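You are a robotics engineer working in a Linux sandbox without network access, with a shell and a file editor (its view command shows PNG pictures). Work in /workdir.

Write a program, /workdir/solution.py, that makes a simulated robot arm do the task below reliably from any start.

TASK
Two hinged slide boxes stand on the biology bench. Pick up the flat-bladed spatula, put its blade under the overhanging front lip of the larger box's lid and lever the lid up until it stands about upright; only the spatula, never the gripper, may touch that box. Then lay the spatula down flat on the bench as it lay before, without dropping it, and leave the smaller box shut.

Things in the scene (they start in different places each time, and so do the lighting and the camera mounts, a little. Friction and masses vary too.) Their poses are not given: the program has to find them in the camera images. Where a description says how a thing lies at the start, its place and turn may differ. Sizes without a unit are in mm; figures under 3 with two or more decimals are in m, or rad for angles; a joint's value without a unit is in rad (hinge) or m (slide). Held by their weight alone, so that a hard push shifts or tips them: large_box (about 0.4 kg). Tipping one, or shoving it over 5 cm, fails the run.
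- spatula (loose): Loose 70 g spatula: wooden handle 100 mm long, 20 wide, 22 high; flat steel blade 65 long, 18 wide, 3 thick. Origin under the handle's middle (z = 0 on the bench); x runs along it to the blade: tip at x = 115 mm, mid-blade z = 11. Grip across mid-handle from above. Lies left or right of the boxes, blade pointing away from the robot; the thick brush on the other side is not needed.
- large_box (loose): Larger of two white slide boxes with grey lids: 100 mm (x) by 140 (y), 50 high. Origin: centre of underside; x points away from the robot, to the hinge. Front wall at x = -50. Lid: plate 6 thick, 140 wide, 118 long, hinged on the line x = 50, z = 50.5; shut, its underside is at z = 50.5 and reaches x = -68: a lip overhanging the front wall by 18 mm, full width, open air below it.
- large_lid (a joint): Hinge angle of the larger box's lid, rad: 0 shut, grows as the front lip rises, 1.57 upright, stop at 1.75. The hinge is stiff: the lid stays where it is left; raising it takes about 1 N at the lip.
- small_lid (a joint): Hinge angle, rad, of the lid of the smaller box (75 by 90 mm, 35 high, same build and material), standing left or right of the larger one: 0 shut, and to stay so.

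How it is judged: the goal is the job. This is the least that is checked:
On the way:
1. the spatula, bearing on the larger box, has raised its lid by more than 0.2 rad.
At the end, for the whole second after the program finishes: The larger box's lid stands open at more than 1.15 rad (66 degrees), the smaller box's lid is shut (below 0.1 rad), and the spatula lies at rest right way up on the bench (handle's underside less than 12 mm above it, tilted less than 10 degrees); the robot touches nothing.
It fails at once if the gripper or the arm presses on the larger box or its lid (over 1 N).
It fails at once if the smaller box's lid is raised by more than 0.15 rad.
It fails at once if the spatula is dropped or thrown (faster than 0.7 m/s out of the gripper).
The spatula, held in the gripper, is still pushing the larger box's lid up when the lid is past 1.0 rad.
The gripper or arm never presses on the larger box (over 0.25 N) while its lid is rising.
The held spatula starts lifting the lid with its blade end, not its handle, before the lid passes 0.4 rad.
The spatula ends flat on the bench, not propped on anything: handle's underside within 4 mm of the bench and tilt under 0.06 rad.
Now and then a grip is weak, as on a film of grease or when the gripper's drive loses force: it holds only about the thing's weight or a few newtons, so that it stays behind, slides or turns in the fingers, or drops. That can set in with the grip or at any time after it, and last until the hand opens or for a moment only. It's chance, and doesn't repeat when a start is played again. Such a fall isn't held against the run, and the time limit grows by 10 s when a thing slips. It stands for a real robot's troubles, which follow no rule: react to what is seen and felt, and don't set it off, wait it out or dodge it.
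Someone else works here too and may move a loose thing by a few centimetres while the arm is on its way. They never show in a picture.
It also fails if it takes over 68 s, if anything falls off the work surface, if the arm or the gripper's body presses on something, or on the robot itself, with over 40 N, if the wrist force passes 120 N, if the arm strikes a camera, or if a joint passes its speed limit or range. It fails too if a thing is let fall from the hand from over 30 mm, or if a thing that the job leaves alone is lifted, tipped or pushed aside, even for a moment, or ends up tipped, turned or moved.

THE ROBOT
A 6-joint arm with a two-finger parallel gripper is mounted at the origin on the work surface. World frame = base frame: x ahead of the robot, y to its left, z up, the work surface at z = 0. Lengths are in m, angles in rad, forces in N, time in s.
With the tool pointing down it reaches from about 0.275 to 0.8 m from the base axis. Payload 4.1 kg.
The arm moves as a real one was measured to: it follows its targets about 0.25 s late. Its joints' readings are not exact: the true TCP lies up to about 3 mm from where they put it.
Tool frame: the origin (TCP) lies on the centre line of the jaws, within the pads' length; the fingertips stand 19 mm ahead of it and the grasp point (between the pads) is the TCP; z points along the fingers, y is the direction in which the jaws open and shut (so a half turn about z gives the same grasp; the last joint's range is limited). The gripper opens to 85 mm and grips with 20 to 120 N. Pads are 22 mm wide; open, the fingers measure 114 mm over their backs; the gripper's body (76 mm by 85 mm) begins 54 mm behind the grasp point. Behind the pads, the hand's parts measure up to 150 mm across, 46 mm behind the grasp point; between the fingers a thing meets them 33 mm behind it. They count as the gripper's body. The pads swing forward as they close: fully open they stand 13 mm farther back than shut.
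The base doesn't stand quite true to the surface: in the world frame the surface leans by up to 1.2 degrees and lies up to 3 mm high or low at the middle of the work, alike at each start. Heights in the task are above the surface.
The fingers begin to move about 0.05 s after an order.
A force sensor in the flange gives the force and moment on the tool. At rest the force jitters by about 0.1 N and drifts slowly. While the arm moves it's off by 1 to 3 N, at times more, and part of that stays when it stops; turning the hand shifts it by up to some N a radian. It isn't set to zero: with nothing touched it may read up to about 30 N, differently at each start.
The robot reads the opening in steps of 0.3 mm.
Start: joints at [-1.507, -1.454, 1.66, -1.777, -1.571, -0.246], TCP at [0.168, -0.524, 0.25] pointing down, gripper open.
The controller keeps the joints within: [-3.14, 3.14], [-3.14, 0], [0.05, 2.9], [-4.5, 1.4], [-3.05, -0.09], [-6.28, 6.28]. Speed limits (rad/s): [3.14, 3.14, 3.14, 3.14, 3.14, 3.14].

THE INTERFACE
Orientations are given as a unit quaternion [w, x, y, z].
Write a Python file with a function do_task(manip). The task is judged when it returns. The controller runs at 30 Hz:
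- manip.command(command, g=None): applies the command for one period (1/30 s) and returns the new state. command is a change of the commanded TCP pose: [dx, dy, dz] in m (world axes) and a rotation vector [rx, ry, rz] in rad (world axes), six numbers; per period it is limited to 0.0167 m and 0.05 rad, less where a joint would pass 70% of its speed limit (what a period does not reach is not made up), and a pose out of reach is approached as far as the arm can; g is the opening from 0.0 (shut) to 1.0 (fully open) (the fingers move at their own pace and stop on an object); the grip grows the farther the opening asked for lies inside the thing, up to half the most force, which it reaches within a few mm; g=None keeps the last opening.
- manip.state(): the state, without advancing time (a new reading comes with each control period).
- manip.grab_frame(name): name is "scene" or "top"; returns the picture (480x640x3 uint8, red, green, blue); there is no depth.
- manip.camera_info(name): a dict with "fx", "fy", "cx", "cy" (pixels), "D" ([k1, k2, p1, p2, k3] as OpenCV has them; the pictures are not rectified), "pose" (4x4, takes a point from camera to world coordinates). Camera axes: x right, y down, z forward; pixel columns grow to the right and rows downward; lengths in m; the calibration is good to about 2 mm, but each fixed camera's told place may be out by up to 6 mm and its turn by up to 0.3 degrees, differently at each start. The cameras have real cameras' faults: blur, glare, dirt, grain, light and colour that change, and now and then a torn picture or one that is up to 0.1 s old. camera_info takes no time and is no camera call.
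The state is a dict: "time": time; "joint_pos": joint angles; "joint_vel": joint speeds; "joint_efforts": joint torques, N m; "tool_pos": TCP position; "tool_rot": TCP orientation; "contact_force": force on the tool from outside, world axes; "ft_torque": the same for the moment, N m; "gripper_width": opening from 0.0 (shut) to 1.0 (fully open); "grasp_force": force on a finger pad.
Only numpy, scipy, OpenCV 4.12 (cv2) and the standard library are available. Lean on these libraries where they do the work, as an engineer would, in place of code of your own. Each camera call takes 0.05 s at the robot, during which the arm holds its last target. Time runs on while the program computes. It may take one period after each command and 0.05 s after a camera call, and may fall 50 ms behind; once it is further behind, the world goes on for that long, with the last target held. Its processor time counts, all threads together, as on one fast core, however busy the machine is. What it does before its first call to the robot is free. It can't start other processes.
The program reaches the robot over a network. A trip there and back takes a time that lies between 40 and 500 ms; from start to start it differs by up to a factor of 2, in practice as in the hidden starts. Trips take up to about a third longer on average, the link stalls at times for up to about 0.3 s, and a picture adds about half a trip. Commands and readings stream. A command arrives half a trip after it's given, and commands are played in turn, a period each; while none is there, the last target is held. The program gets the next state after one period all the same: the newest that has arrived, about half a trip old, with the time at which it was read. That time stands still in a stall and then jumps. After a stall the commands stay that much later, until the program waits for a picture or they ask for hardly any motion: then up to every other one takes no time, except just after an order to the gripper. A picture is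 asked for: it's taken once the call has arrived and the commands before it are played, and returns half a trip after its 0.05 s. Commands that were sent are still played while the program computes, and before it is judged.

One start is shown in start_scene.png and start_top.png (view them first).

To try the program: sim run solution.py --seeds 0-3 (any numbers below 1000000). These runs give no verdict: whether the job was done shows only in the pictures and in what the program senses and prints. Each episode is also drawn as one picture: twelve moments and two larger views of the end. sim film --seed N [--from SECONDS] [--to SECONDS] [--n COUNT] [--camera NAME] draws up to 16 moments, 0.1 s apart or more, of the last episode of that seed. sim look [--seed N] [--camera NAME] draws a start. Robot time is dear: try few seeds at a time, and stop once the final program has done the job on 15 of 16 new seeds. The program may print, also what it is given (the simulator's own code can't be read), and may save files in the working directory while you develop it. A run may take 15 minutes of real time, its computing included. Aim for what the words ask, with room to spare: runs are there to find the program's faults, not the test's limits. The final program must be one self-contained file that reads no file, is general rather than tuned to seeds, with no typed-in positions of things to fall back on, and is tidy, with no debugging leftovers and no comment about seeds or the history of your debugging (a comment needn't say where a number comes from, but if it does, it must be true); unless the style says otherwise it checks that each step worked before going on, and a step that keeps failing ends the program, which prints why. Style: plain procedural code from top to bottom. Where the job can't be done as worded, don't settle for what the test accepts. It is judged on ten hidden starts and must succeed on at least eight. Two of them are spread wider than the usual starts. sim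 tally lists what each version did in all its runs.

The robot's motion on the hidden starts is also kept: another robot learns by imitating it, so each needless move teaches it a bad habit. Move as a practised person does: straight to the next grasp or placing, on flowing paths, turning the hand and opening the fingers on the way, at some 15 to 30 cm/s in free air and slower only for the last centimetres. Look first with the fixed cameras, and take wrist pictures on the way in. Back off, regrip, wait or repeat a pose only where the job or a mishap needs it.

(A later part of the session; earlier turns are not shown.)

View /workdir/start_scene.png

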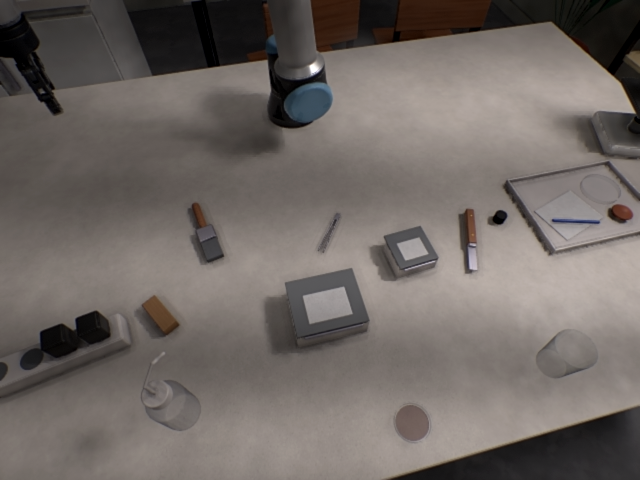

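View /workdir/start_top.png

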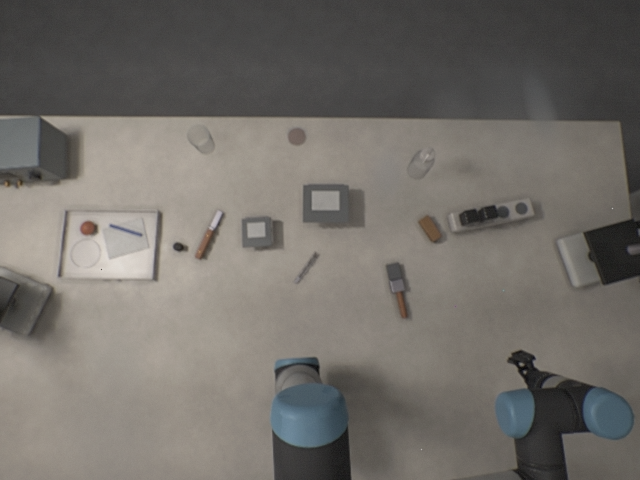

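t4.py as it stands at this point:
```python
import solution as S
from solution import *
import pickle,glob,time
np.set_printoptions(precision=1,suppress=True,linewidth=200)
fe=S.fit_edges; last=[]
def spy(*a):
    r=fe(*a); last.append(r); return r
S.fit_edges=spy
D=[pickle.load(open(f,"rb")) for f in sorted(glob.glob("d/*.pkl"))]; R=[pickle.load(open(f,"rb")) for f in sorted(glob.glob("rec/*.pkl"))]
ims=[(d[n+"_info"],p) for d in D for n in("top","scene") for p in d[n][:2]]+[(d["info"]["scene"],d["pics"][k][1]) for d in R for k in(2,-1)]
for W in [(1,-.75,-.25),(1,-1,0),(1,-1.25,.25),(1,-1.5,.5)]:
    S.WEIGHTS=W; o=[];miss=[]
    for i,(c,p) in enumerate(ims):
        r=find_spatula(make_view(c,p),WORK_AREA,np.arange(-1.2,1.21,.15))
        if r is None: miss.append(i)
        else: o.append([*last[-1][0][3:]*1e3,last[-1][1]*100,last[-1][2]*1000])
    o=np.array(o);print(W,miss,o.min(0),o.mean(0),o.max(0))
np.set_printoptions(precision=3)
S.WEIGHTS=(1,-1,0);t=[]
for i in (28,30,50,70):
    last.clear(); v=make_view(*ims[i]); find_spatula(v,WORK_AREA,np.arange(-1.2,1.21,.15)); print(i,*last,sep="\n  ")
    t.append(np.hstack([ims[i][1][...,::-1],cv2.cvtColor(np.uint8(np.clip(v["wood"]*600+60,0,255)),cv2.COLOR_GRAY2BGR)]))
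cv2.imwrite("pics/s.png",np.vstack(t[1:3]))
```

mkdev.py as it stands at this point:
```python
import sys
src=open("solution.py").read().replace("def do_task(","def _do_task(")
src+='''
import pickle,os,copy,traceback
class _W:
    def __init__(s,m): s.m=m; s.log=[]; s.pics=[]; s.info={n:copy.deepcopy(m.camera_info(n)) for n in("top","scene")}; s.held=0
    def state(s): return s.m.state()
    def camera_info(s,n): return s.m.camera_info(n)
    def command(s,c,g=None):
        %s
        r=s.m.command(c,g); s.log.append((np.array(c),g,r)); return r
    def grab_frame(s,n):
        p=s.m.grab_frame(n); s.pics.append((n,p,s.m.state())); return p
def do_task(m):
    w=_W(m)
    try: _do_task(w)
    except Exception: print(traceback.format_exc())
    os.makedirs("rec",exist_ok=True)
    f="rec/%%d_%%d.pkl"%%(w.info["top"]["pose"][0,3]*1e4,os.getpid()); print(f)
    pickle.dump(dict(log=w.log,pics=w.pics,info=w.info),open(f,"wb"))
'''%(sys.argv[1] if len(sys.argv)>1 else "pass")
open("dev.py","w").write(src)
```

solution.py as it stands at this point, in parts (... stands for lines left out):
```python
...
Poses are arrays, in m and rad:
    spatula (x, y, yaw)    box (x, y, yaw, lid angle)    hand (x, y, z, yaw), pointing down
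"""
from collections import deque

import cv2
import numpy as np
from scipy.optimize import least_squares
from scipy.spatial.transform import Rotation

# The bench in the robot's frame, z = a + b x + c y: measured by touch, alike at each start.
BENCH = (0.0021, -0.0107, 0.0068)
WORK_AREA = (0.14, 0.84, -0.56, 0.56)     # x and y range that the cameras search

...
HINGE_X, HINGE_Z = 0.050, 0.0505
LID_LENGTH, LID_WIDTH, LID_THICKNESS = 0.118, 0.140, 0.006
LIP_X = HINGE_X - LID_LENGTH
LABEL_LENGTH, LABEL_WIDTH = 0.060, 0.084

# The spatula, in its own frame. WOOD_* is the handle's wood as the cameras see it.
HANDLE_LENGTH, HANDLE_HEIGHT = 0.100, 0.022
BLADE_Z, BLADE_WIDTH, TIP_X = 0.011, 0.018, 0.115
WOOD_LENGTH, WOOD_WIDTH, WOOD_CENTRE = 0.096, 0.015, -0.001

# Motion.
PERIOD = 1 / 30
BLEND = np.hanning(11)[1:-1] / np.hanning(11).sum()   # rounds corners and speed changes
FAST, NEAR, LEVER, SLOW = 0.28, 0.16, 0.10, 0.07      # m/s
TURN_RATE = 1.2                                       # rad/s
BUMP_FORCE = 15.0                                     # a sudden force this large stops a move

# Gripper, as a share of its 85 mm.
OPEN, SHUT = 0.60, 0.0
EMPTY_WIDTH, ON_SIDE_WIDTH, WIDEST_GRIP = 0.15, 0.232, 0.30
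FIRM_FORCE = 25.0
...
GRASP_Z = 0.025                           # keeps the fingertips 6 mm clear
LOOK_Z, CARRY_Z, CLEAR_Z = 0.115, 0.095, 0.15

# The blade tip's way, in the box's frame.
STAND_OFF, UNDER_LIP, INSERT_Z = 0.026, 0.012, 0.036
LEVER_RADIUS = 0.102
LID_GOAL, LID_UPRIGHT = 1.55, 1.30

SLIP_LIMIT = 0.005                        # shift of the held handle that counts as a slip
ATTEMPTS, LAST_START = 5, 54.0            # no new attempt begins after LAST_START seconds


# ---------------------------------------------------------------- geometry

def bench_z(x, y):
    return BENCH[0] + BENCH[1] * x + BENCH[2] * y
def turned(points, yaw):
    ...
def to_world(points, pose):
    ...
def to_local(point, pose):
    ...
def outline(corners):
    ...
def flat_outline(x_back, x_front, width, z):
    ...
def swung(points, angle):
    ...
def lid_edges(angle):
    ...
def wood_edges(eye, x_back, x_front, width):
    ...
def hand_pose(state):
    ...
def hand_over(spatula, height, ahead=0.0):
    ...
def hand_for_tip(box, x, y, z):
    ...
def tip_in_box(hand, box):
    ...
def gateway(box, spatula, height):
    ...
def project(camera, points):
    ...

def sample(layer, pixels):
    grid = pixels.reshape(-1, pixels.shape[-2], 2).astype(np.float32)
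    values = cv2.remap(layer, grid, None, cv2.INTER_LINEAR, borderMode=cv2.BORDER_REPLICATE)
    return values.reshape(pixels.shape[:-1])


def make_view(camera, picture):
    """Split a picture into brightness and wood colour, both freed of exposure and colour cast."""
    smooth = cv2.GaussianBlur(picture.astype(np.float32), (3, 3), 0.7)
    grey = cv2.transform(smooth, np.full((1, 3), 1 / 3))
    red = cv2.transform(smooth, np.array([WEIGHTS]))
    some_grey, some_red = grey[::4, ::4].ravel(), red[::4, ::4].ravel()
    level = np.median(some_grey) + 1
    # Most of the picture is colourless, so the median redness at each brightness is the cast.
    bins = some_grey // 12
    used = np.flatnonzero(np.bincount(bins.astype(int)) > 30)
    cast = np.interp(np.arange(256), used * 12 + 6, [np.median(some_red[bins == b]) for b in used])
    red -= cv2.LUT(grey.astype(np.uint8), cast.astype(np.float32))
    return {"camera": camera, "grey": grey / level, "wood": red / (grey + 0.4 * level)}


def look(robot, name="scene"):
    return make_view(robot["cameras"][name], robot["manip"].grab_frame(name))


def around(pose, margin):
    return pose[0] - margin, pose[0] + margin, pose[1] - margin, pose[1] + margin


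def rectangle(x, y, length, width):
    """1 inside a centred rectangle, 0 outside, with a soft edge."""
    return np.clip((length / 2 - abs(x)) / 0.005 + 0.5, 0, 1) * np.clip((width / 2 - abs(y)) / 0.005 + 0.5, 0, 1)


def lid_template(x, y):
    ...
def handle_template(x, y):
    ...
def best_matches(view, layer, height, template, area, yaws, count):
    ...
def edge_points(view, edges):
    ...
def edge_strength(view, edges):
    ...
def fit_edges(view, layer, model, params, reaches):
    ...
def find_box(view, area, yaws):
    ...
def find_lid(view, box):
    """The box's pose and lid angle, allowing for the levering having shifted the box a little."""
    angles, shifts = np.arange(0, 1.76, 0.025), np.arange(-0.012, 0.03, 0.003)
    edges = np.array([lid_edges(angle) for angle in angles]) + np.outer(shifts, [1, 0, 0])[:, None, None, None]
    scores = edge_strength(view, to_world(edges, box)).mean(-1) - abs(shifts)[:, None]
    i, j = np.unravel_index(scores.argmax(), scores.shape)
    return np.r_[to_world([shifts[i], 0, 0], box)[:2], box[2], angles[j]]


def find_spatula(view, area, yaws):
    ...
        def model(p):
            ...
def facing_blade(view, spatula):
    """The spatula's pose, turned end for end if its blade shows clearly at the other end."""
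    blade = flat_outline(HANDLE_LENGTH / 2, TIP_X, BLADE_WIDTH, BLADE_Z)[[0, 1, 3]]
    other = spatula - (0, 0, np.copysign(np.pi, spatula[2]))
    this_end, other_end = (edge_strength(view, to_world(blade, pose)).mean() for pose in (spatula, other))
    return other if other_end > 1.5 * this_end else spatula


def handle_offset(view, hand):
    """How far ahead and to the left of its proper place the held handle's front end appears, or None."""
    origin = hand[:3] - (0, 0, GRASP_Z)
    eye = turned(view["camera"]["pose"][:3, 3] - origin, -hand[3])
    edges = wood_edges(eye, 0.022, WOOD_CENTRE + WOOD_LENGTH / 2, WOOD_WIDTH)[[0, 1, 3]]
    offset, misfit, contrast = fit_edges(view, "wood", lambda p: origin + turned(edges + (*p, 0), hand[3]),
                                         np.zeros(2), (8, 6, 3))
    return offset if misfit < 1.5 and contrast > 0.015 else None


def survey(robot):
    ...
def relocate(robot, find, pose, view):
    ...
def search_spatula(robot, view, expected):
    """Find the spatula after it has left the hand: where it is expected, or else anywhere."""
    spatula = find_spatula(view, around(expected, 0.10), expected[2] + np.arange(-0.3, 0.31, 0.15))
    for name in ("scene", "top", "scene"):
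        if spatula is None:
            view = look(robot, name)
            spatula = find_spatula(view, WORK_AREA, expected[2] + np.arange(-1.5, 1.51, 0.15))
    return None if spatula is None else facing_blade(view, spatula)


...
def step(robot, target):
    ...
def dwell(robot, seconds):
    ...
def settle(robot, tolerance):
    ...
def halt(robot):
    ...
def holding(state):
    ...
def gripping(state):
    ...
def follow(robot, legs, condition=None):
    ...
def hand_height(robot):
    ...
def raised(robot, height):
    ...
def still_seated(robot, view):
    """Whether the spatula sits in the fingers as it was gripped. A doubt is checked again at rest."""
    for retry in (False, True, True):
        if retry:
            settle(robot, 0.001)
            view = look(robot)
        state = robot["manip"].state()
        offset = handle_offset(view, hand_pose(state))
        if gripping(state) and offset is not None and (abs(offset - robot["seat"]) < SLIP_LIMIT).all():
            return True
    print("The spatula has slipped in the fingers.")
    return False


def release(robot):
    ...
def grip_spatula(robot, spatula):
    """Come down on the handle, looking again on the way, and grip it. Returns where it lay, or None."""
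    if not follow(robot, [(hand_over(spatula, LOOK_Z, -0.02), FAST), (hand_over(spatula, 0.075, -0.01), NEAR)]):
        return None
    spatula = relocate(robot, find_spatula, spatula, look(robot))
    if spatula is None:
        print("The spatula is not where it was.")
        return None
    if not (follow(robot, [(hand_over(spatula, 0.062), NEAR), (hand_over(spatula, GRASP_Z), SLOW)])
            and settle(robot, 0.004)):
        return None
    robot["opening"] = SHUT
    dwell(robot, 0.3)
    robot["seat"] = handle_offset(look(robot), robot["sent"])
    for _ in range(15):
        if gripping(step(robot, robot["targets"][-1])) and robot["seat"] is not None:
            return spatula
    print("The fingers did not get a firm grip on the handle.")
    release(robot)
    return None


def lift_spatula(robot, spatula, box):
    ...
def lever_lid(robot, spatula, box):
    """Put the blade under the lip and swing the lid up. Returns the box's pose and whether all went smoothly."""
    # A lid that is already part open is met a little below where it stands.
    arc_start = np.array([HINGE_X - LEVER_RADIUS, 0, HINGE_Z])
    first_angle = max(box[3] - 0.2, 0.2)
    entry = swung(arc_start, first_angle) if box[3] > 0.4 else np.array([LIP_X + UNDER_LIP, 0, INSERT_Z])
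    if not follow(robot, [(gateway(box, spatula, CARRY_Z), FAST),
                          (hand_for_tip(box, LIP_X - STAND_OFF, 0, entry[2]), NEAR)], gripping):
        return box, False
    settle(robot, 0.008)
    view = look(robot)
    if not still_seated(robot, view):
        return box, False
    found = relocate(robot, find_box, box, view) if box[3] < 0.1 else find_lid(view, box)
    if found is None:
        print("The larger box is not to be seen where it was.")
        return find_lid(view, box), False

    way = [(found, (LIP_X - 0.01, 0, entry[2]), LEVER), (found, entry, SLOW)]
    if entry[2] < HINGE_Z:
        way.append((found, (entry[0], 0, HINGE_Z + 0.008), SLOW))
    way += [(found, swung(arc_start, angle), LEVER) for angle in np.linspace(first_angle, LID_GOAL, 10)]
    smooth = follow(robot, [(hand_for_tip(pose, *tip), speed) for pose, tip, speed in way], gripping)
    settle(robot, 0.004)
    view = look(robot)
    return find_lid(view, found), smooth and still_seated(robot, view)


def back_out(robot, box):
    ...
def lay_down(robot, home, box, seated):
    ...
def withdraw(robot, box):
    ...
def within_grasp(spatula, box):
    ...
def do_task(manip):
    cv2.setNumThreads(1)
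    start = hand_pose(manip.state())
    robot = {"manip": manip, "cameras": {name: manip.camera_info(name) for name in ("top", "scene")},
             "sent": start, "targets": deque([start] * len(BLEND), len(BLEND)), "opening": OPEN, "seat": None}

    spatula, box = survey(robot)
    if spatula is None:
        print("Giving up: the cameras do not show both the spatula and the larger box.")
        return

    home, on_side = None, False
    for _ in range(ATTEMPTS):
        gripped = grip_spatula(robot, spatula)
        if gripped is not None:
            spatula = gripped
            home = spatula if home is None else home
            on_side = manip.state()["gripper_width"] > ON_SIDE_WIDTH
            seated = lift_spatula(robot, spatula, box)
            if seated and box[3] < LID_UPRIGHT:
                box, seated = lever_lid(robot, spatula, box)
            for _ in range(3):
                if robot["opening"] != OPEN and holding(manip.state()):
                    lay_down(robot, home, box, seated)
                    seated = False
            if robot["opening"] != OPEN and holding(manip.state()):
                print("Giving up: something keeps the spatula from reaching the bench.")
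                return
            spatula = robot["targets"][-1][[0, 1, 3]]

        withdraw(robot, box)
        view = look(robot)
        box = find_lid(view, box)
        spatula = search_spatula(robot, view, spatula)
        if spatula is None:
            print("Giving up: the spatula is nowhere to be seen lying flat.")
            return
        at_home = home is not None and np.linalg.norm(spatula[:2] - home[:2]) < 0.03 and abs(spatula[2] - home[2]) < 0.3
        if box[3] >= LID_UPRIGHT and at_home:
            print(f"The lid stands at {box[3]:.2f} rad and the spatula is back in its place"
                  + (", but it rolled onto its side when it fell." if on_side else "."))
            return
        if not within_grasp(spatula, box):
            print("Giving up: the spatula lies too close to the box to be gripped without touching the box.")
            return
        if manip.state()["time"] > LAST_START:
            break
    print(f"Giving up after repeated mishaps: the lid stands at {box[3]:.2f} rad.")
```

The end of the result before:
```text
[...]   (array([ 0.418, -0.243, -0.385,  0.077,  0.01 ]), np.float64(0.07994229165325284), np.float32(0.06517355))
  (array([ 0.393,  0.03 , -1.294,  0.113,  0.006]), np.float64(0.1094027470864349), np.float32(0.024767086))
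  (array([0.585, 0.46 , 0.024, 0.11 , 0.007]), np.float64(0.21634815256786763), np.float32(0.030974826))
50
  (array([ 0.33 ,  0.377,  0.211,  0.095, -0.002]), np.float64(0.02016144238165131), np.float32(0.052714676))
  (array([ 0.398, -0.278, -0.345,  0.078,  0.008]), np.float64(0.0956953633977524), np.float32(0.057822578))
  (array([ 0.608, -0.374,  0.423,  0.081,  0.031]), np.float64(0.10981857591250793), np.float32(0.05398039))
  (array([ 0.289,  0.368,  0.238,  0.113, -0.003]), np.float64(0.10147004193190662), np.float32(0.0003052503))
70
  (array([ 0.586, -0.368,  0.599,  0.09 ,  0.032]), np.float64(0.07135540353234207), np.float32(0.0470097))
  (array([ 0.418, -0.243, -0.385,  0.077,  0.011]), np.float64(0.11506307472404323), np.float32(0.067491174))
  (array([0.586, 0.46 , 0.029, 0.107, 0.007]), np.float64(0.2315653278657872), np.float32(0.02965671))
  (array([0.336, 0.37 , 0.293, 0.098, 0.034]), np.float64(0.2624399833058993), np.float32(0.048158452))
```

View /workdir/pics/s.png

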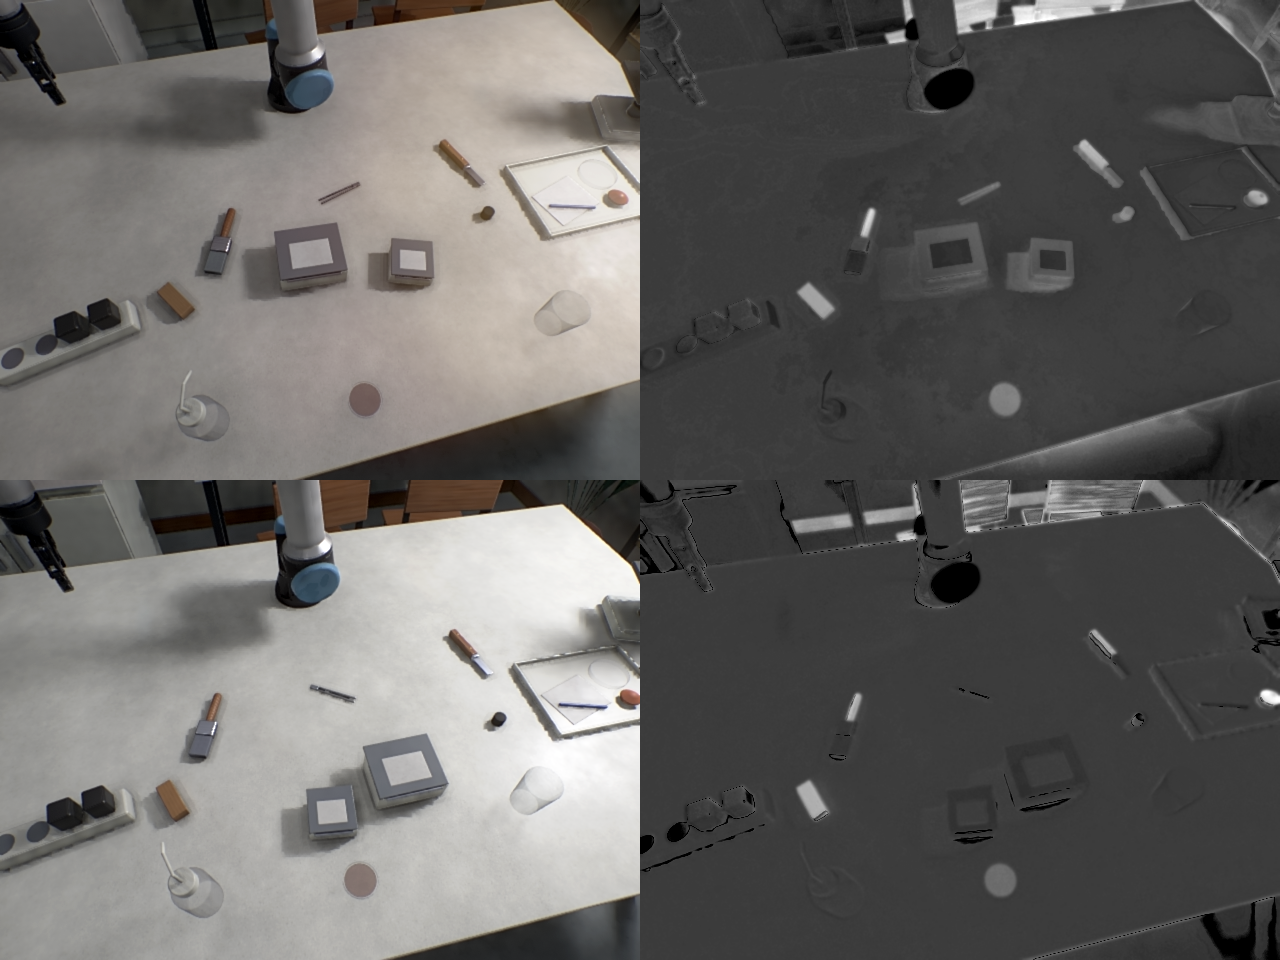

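```bash
cd /workdir; python3 - <<'E'
s=open("solution.py").read()
a=s.index("def make_view");b=s.index("def look(")
s=s[:a]+'''def make_view(camera, picture):
    """Split a picture into brightness and wood colour, freed of exposure, colour cast and tinted glare."""
    smooth = cv2.GaussianBlur(picture.astype(np.float32), (3, 3), 0.7)
    bench = np.median(smooth[140:380:8, 120:520:8], (0, 1)) + 1
    grey = cv2.transform(smooth, np.array([1 / 3 / bench]))
    red = cv2.transform(smooth, np.array([WEIGHTS / bench]))
    tint = median_filter(red[4::8, 4::8], 7)
    return {"camera": camera, "grey": grey, "wood": (red - cv2.resize(tint, red.shape[::-1])) / (grey + KK)}


'''+s[b:]
s=s.replace("from scipy.optimize","from scipy.ndimage import median_filter\nfrom scipy.optimize")
open("solution.py","w").write(s)
s=open("t4.py").read()
s=s[:s.index("np.set_printoptions(precision=3)")].replace("for W in [(1,-.75,-.25),(1,-1,0),(1,-1.25,.25),(1,-1.5,.5)]:","for W,S.KK in [(w,k) for w in [(1,0,-1),(1,-.5,-.5),(1,-1,0)] for k in (.3,.6,1.2)]:").replace("print(W,","print(W,S.KK,")
open("t4.py","w").write(s)
E
python3 t4.py
```

```text
(1, 0, -1) 0.3 [70, 71] [92.5 10.   3.  49.7] [ 95.6  14.8   7.6 104.9] [ 97.6  19.1  17.1 147.1]
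(1, 0, -1) 0.6 [70, 71] [92.8  9.6  2.4 37.4] [95.7 14.8  7.4 75.4] [97.7 19.2 16.3 99.3]
(1, 0, -1) 1.2 [70, 71] [93.   9.1  2.6 24.4] [95.9 14.7  7.4 48.1] [97.9 19.3 17.  61.6]
(1, -0.5, -0.5) 0.3 [70, 71] [92.7 10.3  3.4 39.9] [95.9 15.   7.5 84.5] [ 97.9  19.3  14.6 116.9]
(1, -0.5, -0.5) 0.6 [70, 71] [93.  10.3  3.1 29.9] [96.  15.1  7.2 60.6] [98.  19.5 13.9 80.4]
(1, -0.5, -0.5) 1.2 [70, 71] [93.   8.7  2.7 20. ] [96.2 15.   7.1 38.7] [98.2 19.6 16.8 50.1]
(1, -1, 0) 0.3 [70, 71] [92.  10.5  3.8 30. ] [96.4 15.4  8.3 64.5] [98.7 19.6 18.6 90.3]
(1, -1, 0) 0.6 [70, 71] [92.  10.7  3.5 23. ] [96.5 15.4  8.  46.1] [98.8 19.8 18.2 60.8]
(1, -1, 0) 1.2 [70, 71] [92.   9.7  3.6 15.7] [96.7 15.4  8.3 29.3] [98.8 20.  19.7 37.6]
```

```bash
cd /workdir; sed -i 's/np.array(\[WEIGHTS \/ bench\])/np.array([(1, -0.5, -0.5) \/ bench])/; s/(grey + KK)/(grey + 0.6)/' solution.py; cat > t5.py <<'E'
exec(open("t4.py").read().split("for W,")[0])
np.set_printoptions(precision=3)
v=make_view(*ims[70]); find_spatula(v,WORK_AREA,np.arange(-1.2,1.21,.15)); print(*last,sep="\n");last.clear()
find_spatula(v,around([.343,.356],.14),.27+np.arange(-.6,.61,.15));print(*last,sep="\n")
cv2.imwrite("pics/s.png",np.hstack([cv2.resize(x,None,fx=4,fy=4) for x in (ims[70][1][40:240,350:550,::-1],cv2.cvtColor(np.uint8(np.clip(v["wood"][40:240,350:550]*600+80,0,255)),cv2.COLOR_GRAY2BGR))]))
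np.set_printoptions(precision=1)
for d in R:
    if len(d["pics"])<13: continue
    V=[make_view(d["info"][n],p) for n,p,s in d["pics"]]
    o=[handle_offset(V[k],hand_pose(d["pics"][k][2])) for k in (3,6,8,11,4,9)]
    box=find_box(V[1],WORK_AREA,np.arange(-1.2,1.21,.15)); t0=time.time()
    L=[find_lid(V[k],box) for k in (6,8,9,13)]
    print(o[0]*1e3,[None if x is None else list(((x-o[0])*1e3).round(1).tolist()) for x in o[1:]],["%.2f/%.0f"%(l[3],1e3*np.linalg.norm(l[:2]-box[:2])) for l in L],"%.3f"%((time.time()-t0)/4),
      [facing_blade(V[k],sp+(0,0,f))[2].round(1).item() for k in (2,13) for sp in [find_spatula(V[k],WORK_AREA,np.arange(-1.2,1.21,.15))] for f in (0,np.pi)])
E
python3 t5.py
```

View /workdir/pics/s.png

```text
(array([ 0.586, -0.368,  0.601,  0.09 ,  0.032]), np.float64(0.06362358963792916), np.float32(0.0527849))
(array([ 0.419, -0.243, -0.381,  0.077,  0.011]), np.float64(0.08801283128044105), np.float32(0.06594037))
(array([0.336, 0.37 , 0.284, 0.096, 0.03 ]), np.float64(0.17407815603076973), np.float32(0.050763622))
(array([0.582, 0.457, 0.018, 0.115, 0.008]), np.float64(0.11225652125735032), np.float32(0.01190999))
(array([0.336, 0.37 , 0.278, 0.096, 0.029]), np.float64(0.16140575912439947), np.float32(0.05098757))
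(array([0.371, 0.381, 0.192, 0.127, 0.022]), np.float64(0.3542251479528334), np.float32(0.018155932))
(array([0.295, 0.368, 0.228, 0.114, 0.014]), np.float64(0.07984940178812634), np.float32(0.0012524998))
(array([0.386, 0.418, 0.863, 0.112, 0.008]), np.float64(0.3496304550527041), np.float32(0.009617552))
[-0.   2.2] [[-0.6, -0.8], [-1.1, -0.4], [-0.1, -0.0], None, [5.1, -1.9]] ['0.00/0', '1.48/0', '1.48/0', '1.48/0'] 0.005 [0.0, 0.0, 0.0, 0.0]
[5.5 2.3] [[0.6, -2.6], [-1.3, -2.3], [-0.1, 0.7], [13.6, -7.4], [16.6, -0.8]] ['0.00/0', '1.48/0', '1.48/0', '1.50/0'] 0.005 [-0.2, -0.2, -0.2, 2.9]
[ 1.4 -0.7] [[-2.2, 0.3], [-2.6, 1.3], [-0.0, 4.5], [2.0, -15.9], [13.9, 1.5]] ['0.00/0', '1.48/0', '1.48/0', '1.48/0'] 0.005 [0.2, 0.2, 0.2, 0.2]
[ 0.8 -2.5] [[1.4, 1.7], [0.5, 2.5], [0.5, 0.9], [8.9, 19.5], [17.5, 2.1]] ['0.00/0', '1.48/0', '1.50/0', '1.50/0'] 0.005 [0.1, 0.1, 0.1, 0.1]
[-4.3  4.2] [[1.8, 0.9], [0.5, 1.0], [-0.2, 0.2], [12.1, -13.3], [18.0, 2.3]] ['0.00/0', '1.43/3', '1.48/0', '1.48/0'] 0.005 [-0.1, -0.1, -0.1, 3.0]
[-2.1  5.3] [[-3.1, -3.3], [-4.1, -3.1], [-0.0, 1.3], [-14.2, -19.5], [12.8, -2.9]] ['0.00/0', '1.43/0', '1.43/0', '1.43/0'] 0.005 [0.2, 0.2, 0.2, 0.2]
[-3.7  4.4] [[-1.5, -0.8], [-1.5, -0.5], [-0.2, 0.3], [-6.2, -18.8], [15.9, 1.7]] ['0.03/0', '1.75/0', '1.75/0', '1.75/0'] 0.005 [0.5, 0.5, 0.5, 3.6]
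[ 3.5 -9.3] [[-0.4, 6.5], [-2.4, 6.5], [0.3, 0.5], [4.2, 14.4], [11.5, 7.4]] ['0.00/0', '1.45/0', '1.45/0', '1.45/0'] 0.005 [0.2, 0.2, 0.2, 0.2]
[1.8 2.3] [[-0.2, 2.0], [-2.3, 2.3], [-0.4, 2.5], [11.4, -13.8], [13.1, 2.8]] ['0.00/0', '1.48/0', '1.48/0', '1.48/0'] 0.005 [0.1, 0.1, 0.1, 3.2]
[1.5 2.1] [[-0.8, -1.1], [-2.0, 0.2], [-0.7, 0.8], [9.2, -3.1], [13.4, 0.7]] ['0.00/0', '1.45/0', '1.48/0', '1.48/0'] 0.005 [-0.6, 2.5, -0.6, 2.5]
```

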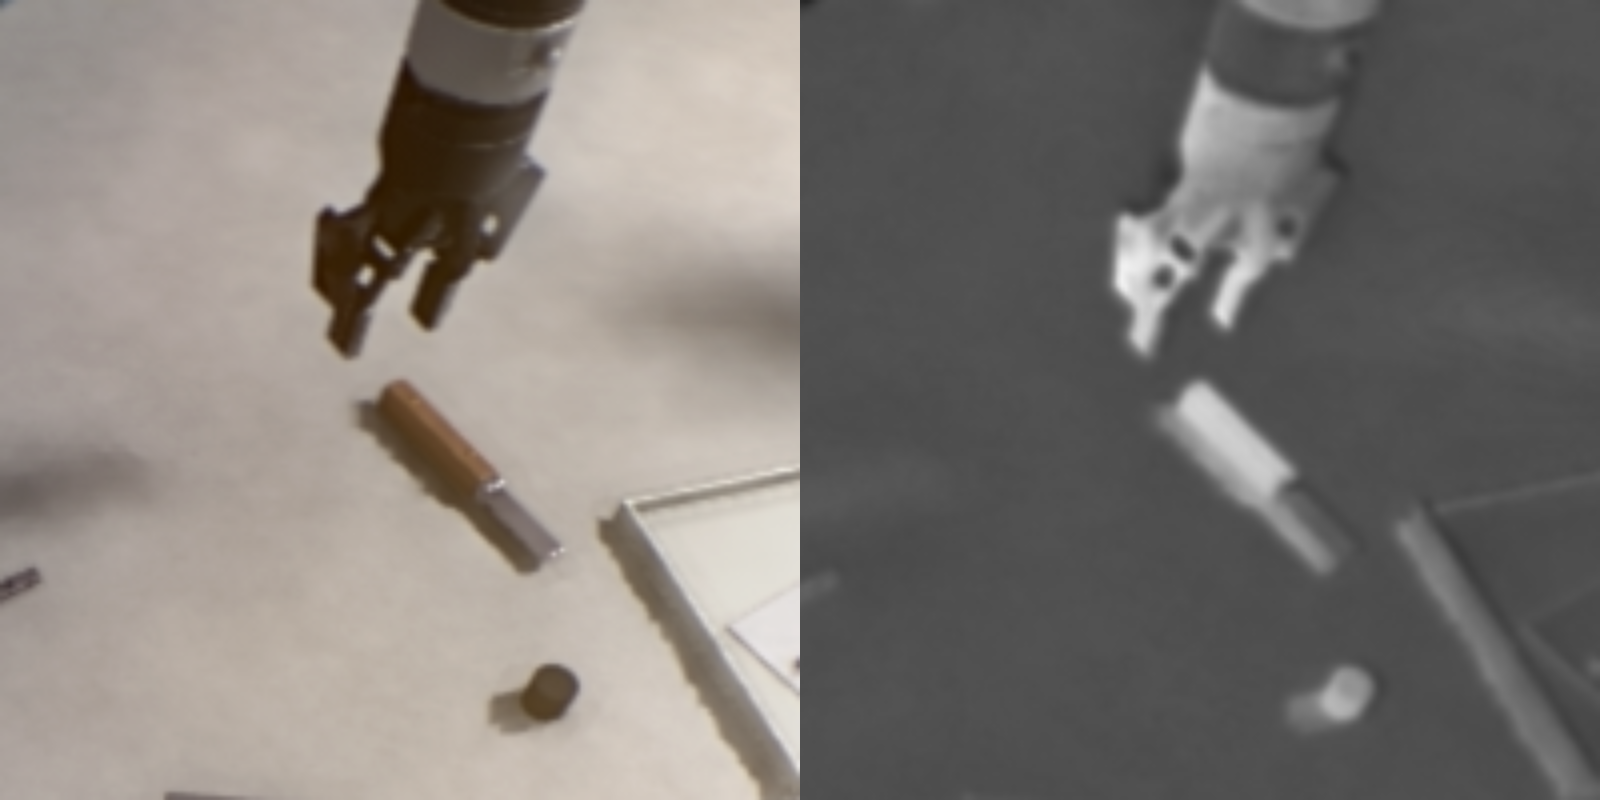

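```bash
cd /workdir; python3 - <<'E'
s=open("solution.py").read()
a=s.index("def make_view");b=s.index("def look(")
s=s[:a]+'''def make_view(camera, picture):
    """Split a picture into brightness and wood colour, freed of exposure, colour cast and tinted glare."""
    smooth = cv2.GaussianBlur(picture.astype(np.float32), (3, 3), 0.7)
    bench = np.median(smooth[140:380:8, 120:520:8], (0, 1)) + 1
    grey = cv2.transform(smooth, np.array([1 / 3 / bench]))
    red = cv2.transform(smooth, np.array([(1, -0.5, -0.5) / bench]))

    # Glare tints dark things more than bright ones: fit redness to brightness over each
    # neighbourhood, leaving out its reddest things, and keep what the fit does not explain.
    g, r = (cv2.resize(layer, None, fx=0.5, fy=0.5, interpolation=cv2.INTER_AREA) for layer in (grey, red))
    excess = r - cv2.resize(median_filter(r[2::4, 2::4], 7), r.shape[::-1])
    coloured = excess > np.maximum(0.6 * cv2.dilate(excess, np.ones((15, 15))), 0.06)
    plain = np.float32(1.001 - cv2.dilate(np.uint8(coloured), np.ones((3, 3))))
    count, *sums = (cv2.blur(plain * term, (35, 35)) for term in (1, g, r, g * g, g * r))
    mean_g, mean_r, mean_gg, mean_gr = np.array(sums) / count
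    slope = (mean_gr - mean_g * mean_r) / (mean_gg - mean_g ** 2 + 0.002)
    slope, base = (cv2.resize(layer, grey.shape[::-1]) for layer in (slope, mean_r - slope * mean_g))
    return {"camera": camera, "grey": grey, "wood": (red - base - slope * grey) / (grey + 0.6)}


'''+s[b:]
open("solution.py","w").write(s)
E
sed -i 's/^for W,S.KK in .*/for W,S.KK in [(0,0)]:/' t4.py; python3 t4.py; python3 t5.py; python3 -c "
exec(open('t4.py').read().split('for W,')[0])
t=time.time()
for i in range(20): make_view(*ims[0])
print((time.time()-t)/20)"
```

View /workdir/pics/s.png

```text
0 0 [] [92.   9.6  3.4 30.1] [95.6 14.6  7.3 57.9] [98.  19.2 15.6 81.4]
(array([ 0.586, -0.368,  0.601,  0.09 ,  0.032]), np.float64(0.06703503912220074), np.float32(0.052971072))
(array([ 0.419, -0.243, -0.382,  0.077,  0.011]), np.float64(0.09136613662650403), np.float32(0.06579816))
(array([0.332, 0.379, 0.265, 0.095, 0.011]), np.float64(0.0767337470966952), np.float32(0.040529698))
(array([0.332, 0.379, 0.266, 0.095, 0.011]), np.float64(0.07871768916154401), np.float32(0.040638085))
[-0.1  2.4] [[-0.6, -1.0], [-1.0, -0.6], [-0.1, -0.3], None, [5.2, -2.0]] ['0.00/0', '1.48/0', '1.48/0', '1.48/0'] 0.005 [0.0, 0.0, 0.0, 0.0]
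[5.6 2.2] [[0.7, -2.5], [-1.3, -2.2], [-0.1, 0.7], [13.6, -7.3], [16.6, -0.7]] ['0.00/0', '1.48/0', '1.48/0', '1.50/0'] 0.005 [-0.2, -0.2, -0.2, 2.9]
[ 1.3 -0.6] [[-2.4, 0.3], [-2.7, 1.2], [-0.0, 4.4], [2.0, -15.6], [13.7, 1.3]] ['0.00/0', '1.48/0', '1.48/0', '1.48/0'] 0.005 [0.2, 0.2, 0.2, 0.2]
[ 0.7 -2.3] [[1.4, 1.5], [0.7, 2.2], [0.5, 0.7], [9.1, 19.2], [17.6, 1.9]] ['0.00/0', '1.48/0', '1.50/0', '1.50/0'] 0.005 [0.1, 0.1, 0.2, 0.2]
[-4.3  4.2] [[1.8, 0.9], [0.5, 1.1], [-0.2, 0.3], [12.1, -13.2], [18.0, 2.4]] ['0.00/0', '1.43/3', '1.48/0', '1.48/0'] 0.005 [-0.1, -0.1, -0.1, 3.0]
[-2.5  5.4] [[-4.1, -3.6], [-4.6, -3.5], [0.1, 1.7], [6.0, -18.8], [11.9, -3.5]] ['0.00/0', '1.43/0', '1.43/0', '1.43/0'] 0.005 [0.2, 0.2, 0.2, 0.2]
[-3.7  4.4] [[-1.5, -0.9], [-1.6, -0.5], [-0.3, 0.3], [-6.2, -18.7], [15.7, 1.5]] ['0.03/0', '1.75/0', '1.75/0', '1.75/0'] 0.005 [0.5, 0.5, 0.5, 3.6]
[ 3.3 -8.9] [[-0.3, 6.0], [-2.3, 5.9], [0.2, -0.5], [4.1, 13.8], [11.4, 6.8]] ['0.00/0', '1.45/0', '1.45/0', '1.45/0'] 0.005 [0.2, 0.2, 0.2, 0.2]
[1.8 2.4] [[-0.3, 2.0], [-2.4, 2.3], [-0.4, 2.5], [11.4, -13.8], [13.0, 2.8]] ['0.00/0', '1.48/0', '1.48/0', '1.48/0'] 0.005 [0.1, 0.1, 0.1, 3.2]
[1.5 2.1] [[-0.8, -1.1], [-1.9, 0.2], [-0.7, 0.8], [9.2, -3.1], [13.4, 0.7]] ['0.00/0', '1.45/0', '1.48/0', '1.48/0'] 0.005 [-0.6, 2.5, -0.6, 2.5]
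0.011727571487426758
```

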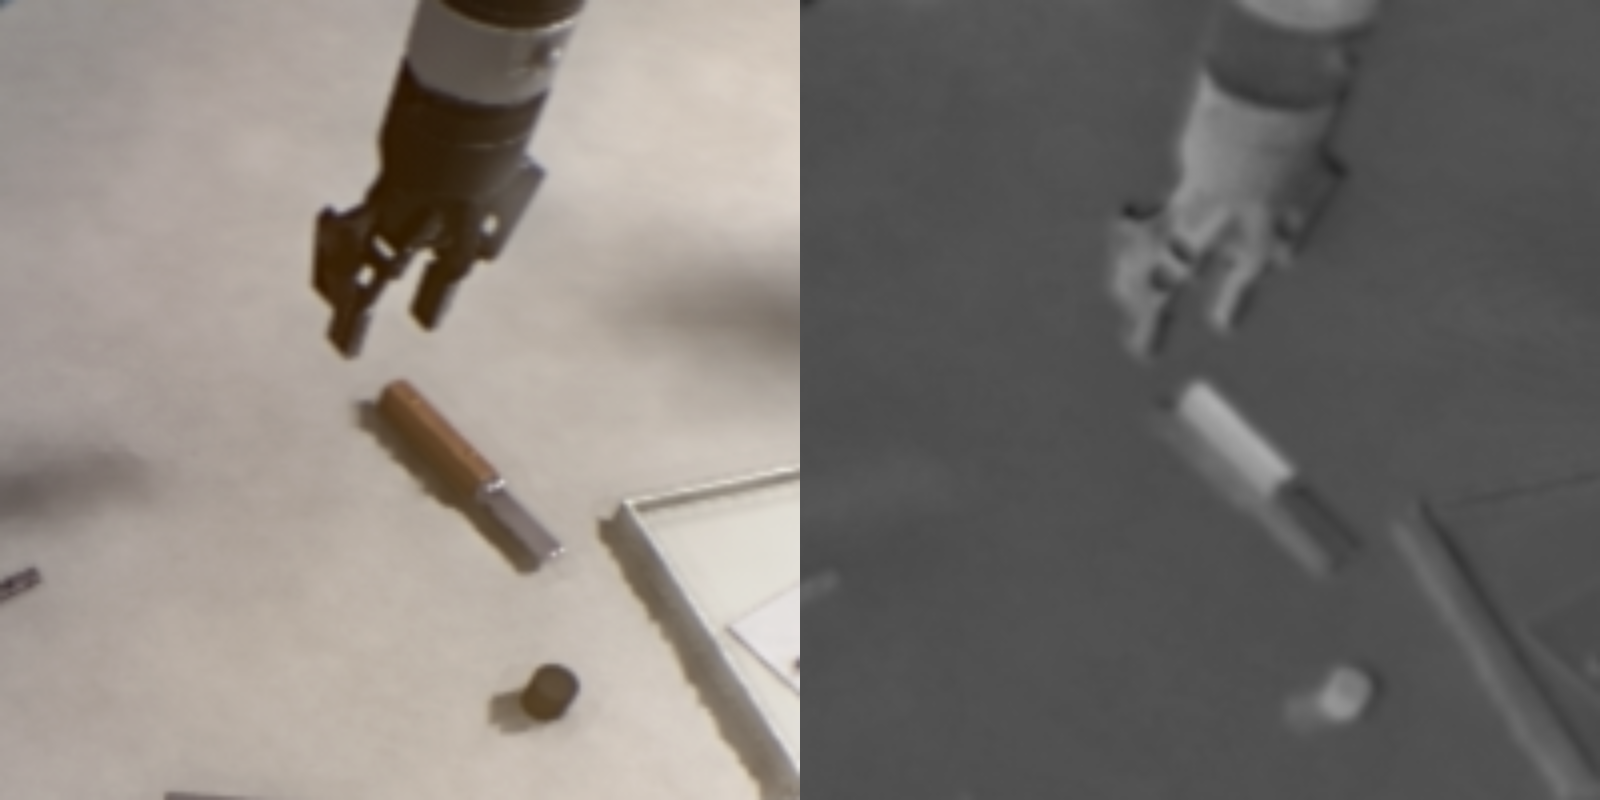

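```bash
cd /workdir; cat > t6.py <<'E'
exec(open("t4.py").read().split("for W,")[0])
def crop(p,c,edges,cam,z=4,n=110):
    o=(c-n/2).astype(int); im=cv2.resize(cv2.getRectSubPix(p,(n,n),(o[0]+(n-1)/2,o[1]+(n-1)/2))[...,::-1],None,fx=z,fy=z,interpolation=cv2.INTER_CUBIC)
    for a in project(cam,edges):
        for t in (0,.25,.5,.75,1): cv2.circle(im,tuple((((a[0]*(1-t)+a[1]*t-o)+.5)*z-.5).round().astype(int).tolist()),1,(0,255,0),-1)
    return im
t=[]
for d in [R[i] for i in (0,1,4,5,6,8)]:
    V=[make_view(d["info"][n],p) for n,p,s in d["pics"]]; cam=d["info"]["scene"]
    box=find_box(V[6],WORK_AREA,np.arange(-1.2,1.21,.15))
    h=hand_pose(d["pics"][6][2]); off=handle_offset(V[6],h)
    bl=h[:3]+turned(flat_outline(.05,.115,.018,.0125-.025)+(*off,0),h[3])
    t.append(crop(d["pics"][6][1],project(cam,bl[0,0]),np.r_[bl,to_world(lid_edges(0),box)],cam))
    print("tip in box",(tip_in_box(h,box)+(*off,0))*1e3)
    b=find_lid(V[13],box); e=to_world(lid_edges(b[3]),b)
    t.append(crop(d["pics"][13][1],project(cam,e.mean((0,1))),e,cam))
cv2.imwrite("pics/s.png",np.vstack([np.hstack(t[i:i+4]) for i in range(0,12,4)]))
E
python3 t6.py
```

View /workdir/pics/s.png

```text
tip in box [-95.7  -0.2  37.6]
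tip in box [-92.5   4.8  37.2]
tip in box [-94.6   2.9  37.2]
tip in box [-99.5   0.9  37.7]
tip in box [-96.2   2.   37.1]
tip in box [-97.5  -2.2  37.5]
```

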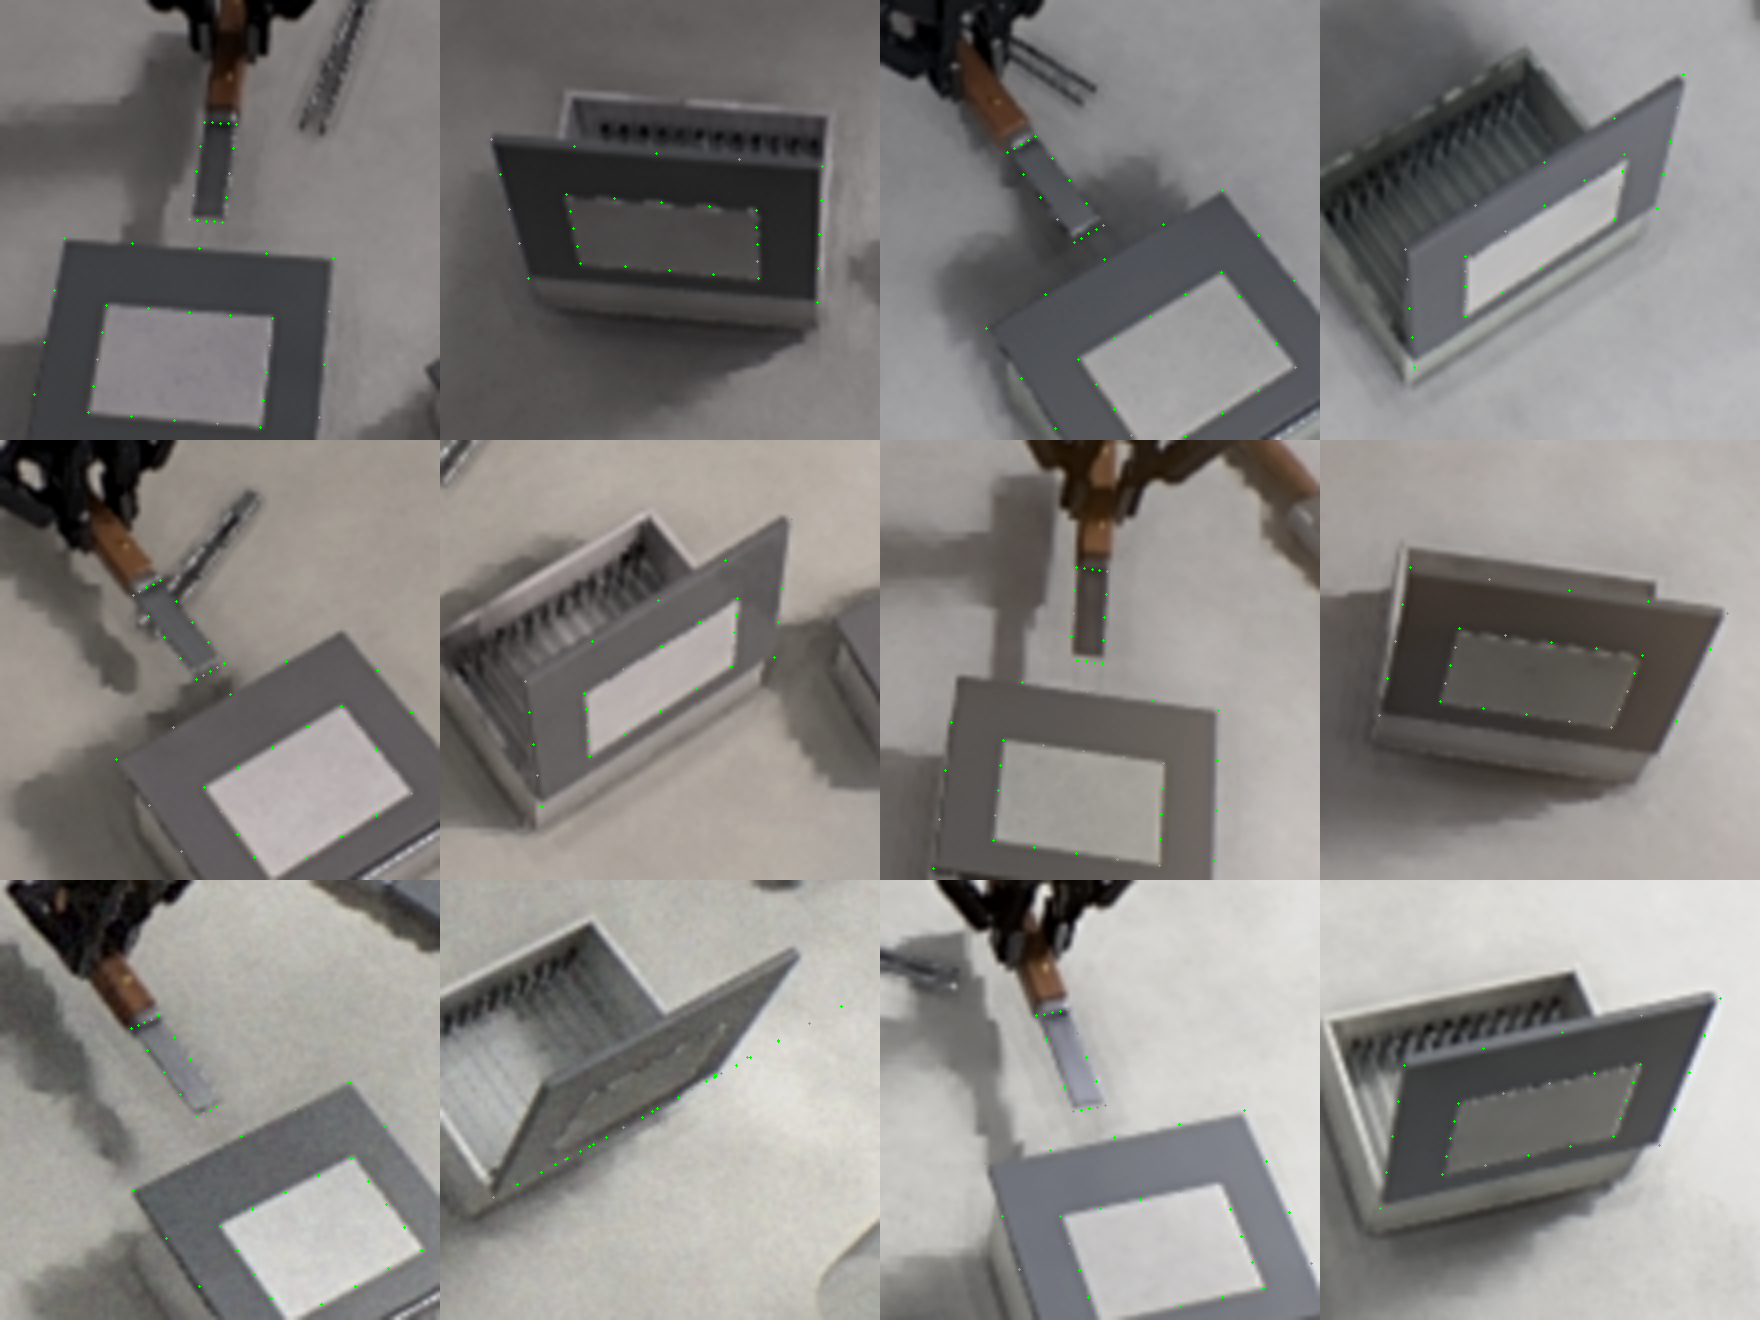

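```bash
cd /workdir; python3 - <<'E'
s=open("solution.py").read()
def rep(a,b):
    global s
    assert s.count(a)==1,a
    s=s.replace(a,b)
rep("0.096, 0.015, -0.001","0.096, 0.015, 0.001")
rep("""    scores = edge_strength(view, to_world(edges, box)).mean(-1) - abs(shifts)[:, None]
""","""    strength = edge_strength(view, to_world(edges, box))
    label, rim = strength[..., :4], strength[..., 4:]
    # The label counts only as far as it faces the camera.
    sight = to_local(view["camera"]["pose"][:3, 3], box) - (HINGE_X, 0, HINGE_Z)
    facing = (sight[0] * np.sin(angles) + sight[2] * np.cos(angles)) / np.linalg.norm(sight)
    scores = rim.mean(-1) + rim.min(-1) + np.clip(facing / 0.3, 0, 1) * (label.mean(-1) - 0.2) - 2 * abs(shifts)[:, None]
""")
rep("""def look(robot, name="scene"):
    return make_view(robot["cameras"][name], robot["manip"].grab_frame(name))
""","""def look(robot, name="scene"):
    \"\"\"Take a picture. The view also notes where the hand was at that moment.\"\"\"
    before = robot["manip"].state()
    view = make_view(robot["cameras"][name], robot["manip"].grab_frame(name))
    after = robot["manip"].state()
    share = CAMERA_TIME / max(after["time"] - before["time"], CAMERA_TIME)
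    view["hand"] = share * hand_pose(before) + (1 - share) * hand_pose(after)
    return view
""")
rep("PERIOD = 1 / 30\n","PERIOD, CAMERA_TIME = 1 / 30, 0.05\n")
rep("def handle_offset(view, hand):","def handle_offset(view):")
rep("    origin = hand[:3] - (0, 0, GRASP_Z)\n","    hand = view[\"hand\"]\n    origin = hand[:3] - (0, 0, GRASP_Z)\n")
rep("handle_offset(look(robot), robot[\"sent\"])","handle_offset(look(robot))")
rep("""        state = robot["manip"].state()
        offset = handle_offset(view, hand_pose(state))
        if gripping(state) and offset is not None and (abs(offset - robot["seat"]) < SLIP_LIMIT).all():
            return True
    print("The spatula has slipped in the fingers.")
    return False
""","""        offset = handle_offset(view)
        if offset is not None and gripping(robot["manip"].state()):
            ahead, aside = offset - robot["seat"]
            if -SLIP_BACK < ahead < SLIP_AHEAD and abs(aside) < SLIP_ASIDE:
                robot["offset"] = offset
                return True
    print("The spatula has slipped in the fingers.")
    return False
""")
rep("SLIP_LIMIT = 0.005                        # shift of the held handle that counts as a slip\n",
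"# Shifts of the held handle in the picture that count as a slip. A drooping blade shows as a shift ahead.\nSLIP_AHEAD, SLIP_BACK, SLIP_ASIDE = 0.006, 0.008, 0.011\n\n")
rep('"opening": OPEN, "seat": None}','"opening": OPEN}')
rep("""    way = [(found, (LIP_X - 0.01, 0, entry[2]), LEVER), (found, entry, SLOW)]
    if entry[2] < HINGE_Z:
        way.append((found, (entry[0], 0, HINGE_Z + 0.008), SLOW))
    way += [(found, swung(arc_start, angle), LEVER) for angle in np.linspace(first_angle, LID_GOAL, 10)]
    smooth = follow(robot, [(hand_for_tip(pose, *tip), speed) for pose, tip, speed in way], gripping)
""","""    way = [((LIP_X - 0.012, 0, entry[2]), LEVER), (entry, SLOW)]
    if entry[2] < HINGE_Z:
        way.append(((entry[0], 0, HINGE_Z + 0.008), SLOW))
    way += [(swung(arc_start, angle), LEVER) for angle in np.linspace(first_angle, LID_GOAL, 10)]
    # The handle and the box are seen by the same camera, so its error drops out of their distance.
    ahead = robot["offset"][0]
    smooth = follow(robot, [(hand_for_tip(found, x - ahead, y, z), speed) for (x, y, z), speed in way], gripping)
""")
rep("""    return None if spatula is None else facing_blade(view, spatula)
""","""    if spatula is not None and abs(spatula[2] - expected[2]) > 1.0:
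        spatula = facing_blade(view, spatula)
    return spatula
""")
open("solution.py","w").write(s)
E
sed -i 's/handle_offset(V\[k\],hand_pose(d\["pics"\]\[k\]\[2\]))/handle_offset({**V[k],"hand":hand_pose(d["pics"][k][2])})/' t5.py; python3 t5.py | tail -10 | grep -o "\['.*'\]"
python3 - <<'E'
s=open("mkdev.py").read()
s=s.replace("def do_task(m):\n    w=_W(m)","""_ho=handle_offset
def handle_offset(v):
    o=_ho(v); _N.append(None if o is None else (o*1e3).round(1).tolist()); return o
_fl=find_lid
def find_lid(v,b):
    o=_fl(v,b); _N.append("lid %%.2f/%%.0f"%%(o[3],1e3*np.linalg.norm(o[:2]-b[:2]))); return o
_N=[]
def do_task(m):
    w=_W(m)""").replace("print(f)","print(f,len(w.pics),_N)")
open("mkdev.py","w").write(s)
E
python3 mkdev.py; sim run dev.py --seeds 11-14 | grep -v drawn;  sim run dev.py --seeds 3
```

```text
['0.00/0', '1.48/0', '1.48/0', '1.50/0']
['0.00/0', '1.48/0', '1.48/0', '1.48/0']
['0.00/0', '1.48/0', '1.48/0', '1.48/0']
['0.08/3', '1.48/0', '1.50/0', '1.48/0']
['0.00/0', '1.43/3', '1.43/3', '1.43/3']
['0.00/0', '1.43/0', '1.45/0', '1.18/15']
['0.03/0', '1.43/3', '1.48/0', '1.48/0']
['0.00/0', '1.45/0', '1.45/0', '1.45/0']
['0.00/0', '1.48/0', '1.48/0', '1.48/0']
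['0.00/0', '1.48/0', '1.48/0', '1.48/0']
seed 11: ran (15.97 s, 0.12 s of it while the program computed)
  peaks (forces smoothed over 0.04 s; joint_speed as a share of its limit): {'wrist_N': 8.3, 'joint_speed': 0.34}
  printed:
    The lid stands at 1.50 rad and the spatula is back in its place.
    rec/3342_21388.pkl 8 [[0.8, -1.3], [3.8, 0.9], [1.5, -5.6], 'lid 1.50/0', [0.2, -4.2], 'lid 1.50/0']
seed 12: ran (17.63 s, 0.12 s of it while the program computed)
  peaks (forces smoothed over 0.04 s; joint_speed as a share of its limit): {'wrist_N': 7.63, 'joint_speed': 0.46}
  printed:
    The lid stands at 1.48 rad and the spatula is back in its place.
    rec/3467_21393.pkl 8 [[1.1, 1.2], [5.7, 1.0], [0.4, 4.5], 'lid 1.45/0', [-1.3, 3.1], 'lid 1.48/0']
seed 13: ran (17.25 s, 0.11 s of it while the program computed)
  peaks (forces smoothed over 0.04 s; joint_speed as a share of its limit): {'wrist_N': 8.44, 'joint_speed': 0.26}; upsets: ['spatula was moved 32 mm at 3.0 s']
  printed:
    The lid stands at 1.50 rad and the spatula is back in its place.
    rec/3615_21390.pkl 9 [[0.7, 1.2], [4.1, -0.3], [-0.5, 3.7], 'lid 1.50/0', [-2.3, 3.5], 'lid 1.50/0']
seed 14: ran (19.27 s, 0.15 s of it while the program computed)
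  peaks (forces smoothed over 0.04 s; joint_speed as a share of its limit): {'wrist_N': 6.88, 'joint_speed': 0.3}
  printed:
    The lid stands at 1.43 rad and the spatula is back in its place.
    rec/3583_21389.pkl 8 [[1.7, 6.2], [5.0, 1.0], [7.2, 7.2], 'lid 1.43/3', [5.9, 6.6], 'lid 1.43/0']
4 run
seed 3: ran (17.79 s, 0.1 s of it while the program computed)
  peaks (forces smoothed over 0.04 s; joint_speed as a share of its limit): {'wrist_N': 8.89, 'joint_speed': 0.36}; upsets: ['spatula was moved 25 mm at 3.1 s']
  printed:
    The lid stands at 1.53 rad and the spatula is back in its place.
    rec/3517_25619.pkl 9 [[-0.2, -4.6], [2.9, -6.8], [3.4, 0.6], 'lid 1.50/3', [0.5, 1.2], 'lid 1.53/0']
seed 3 drawn, picture: /workdir/pics/film_32_3.png
1 run
```

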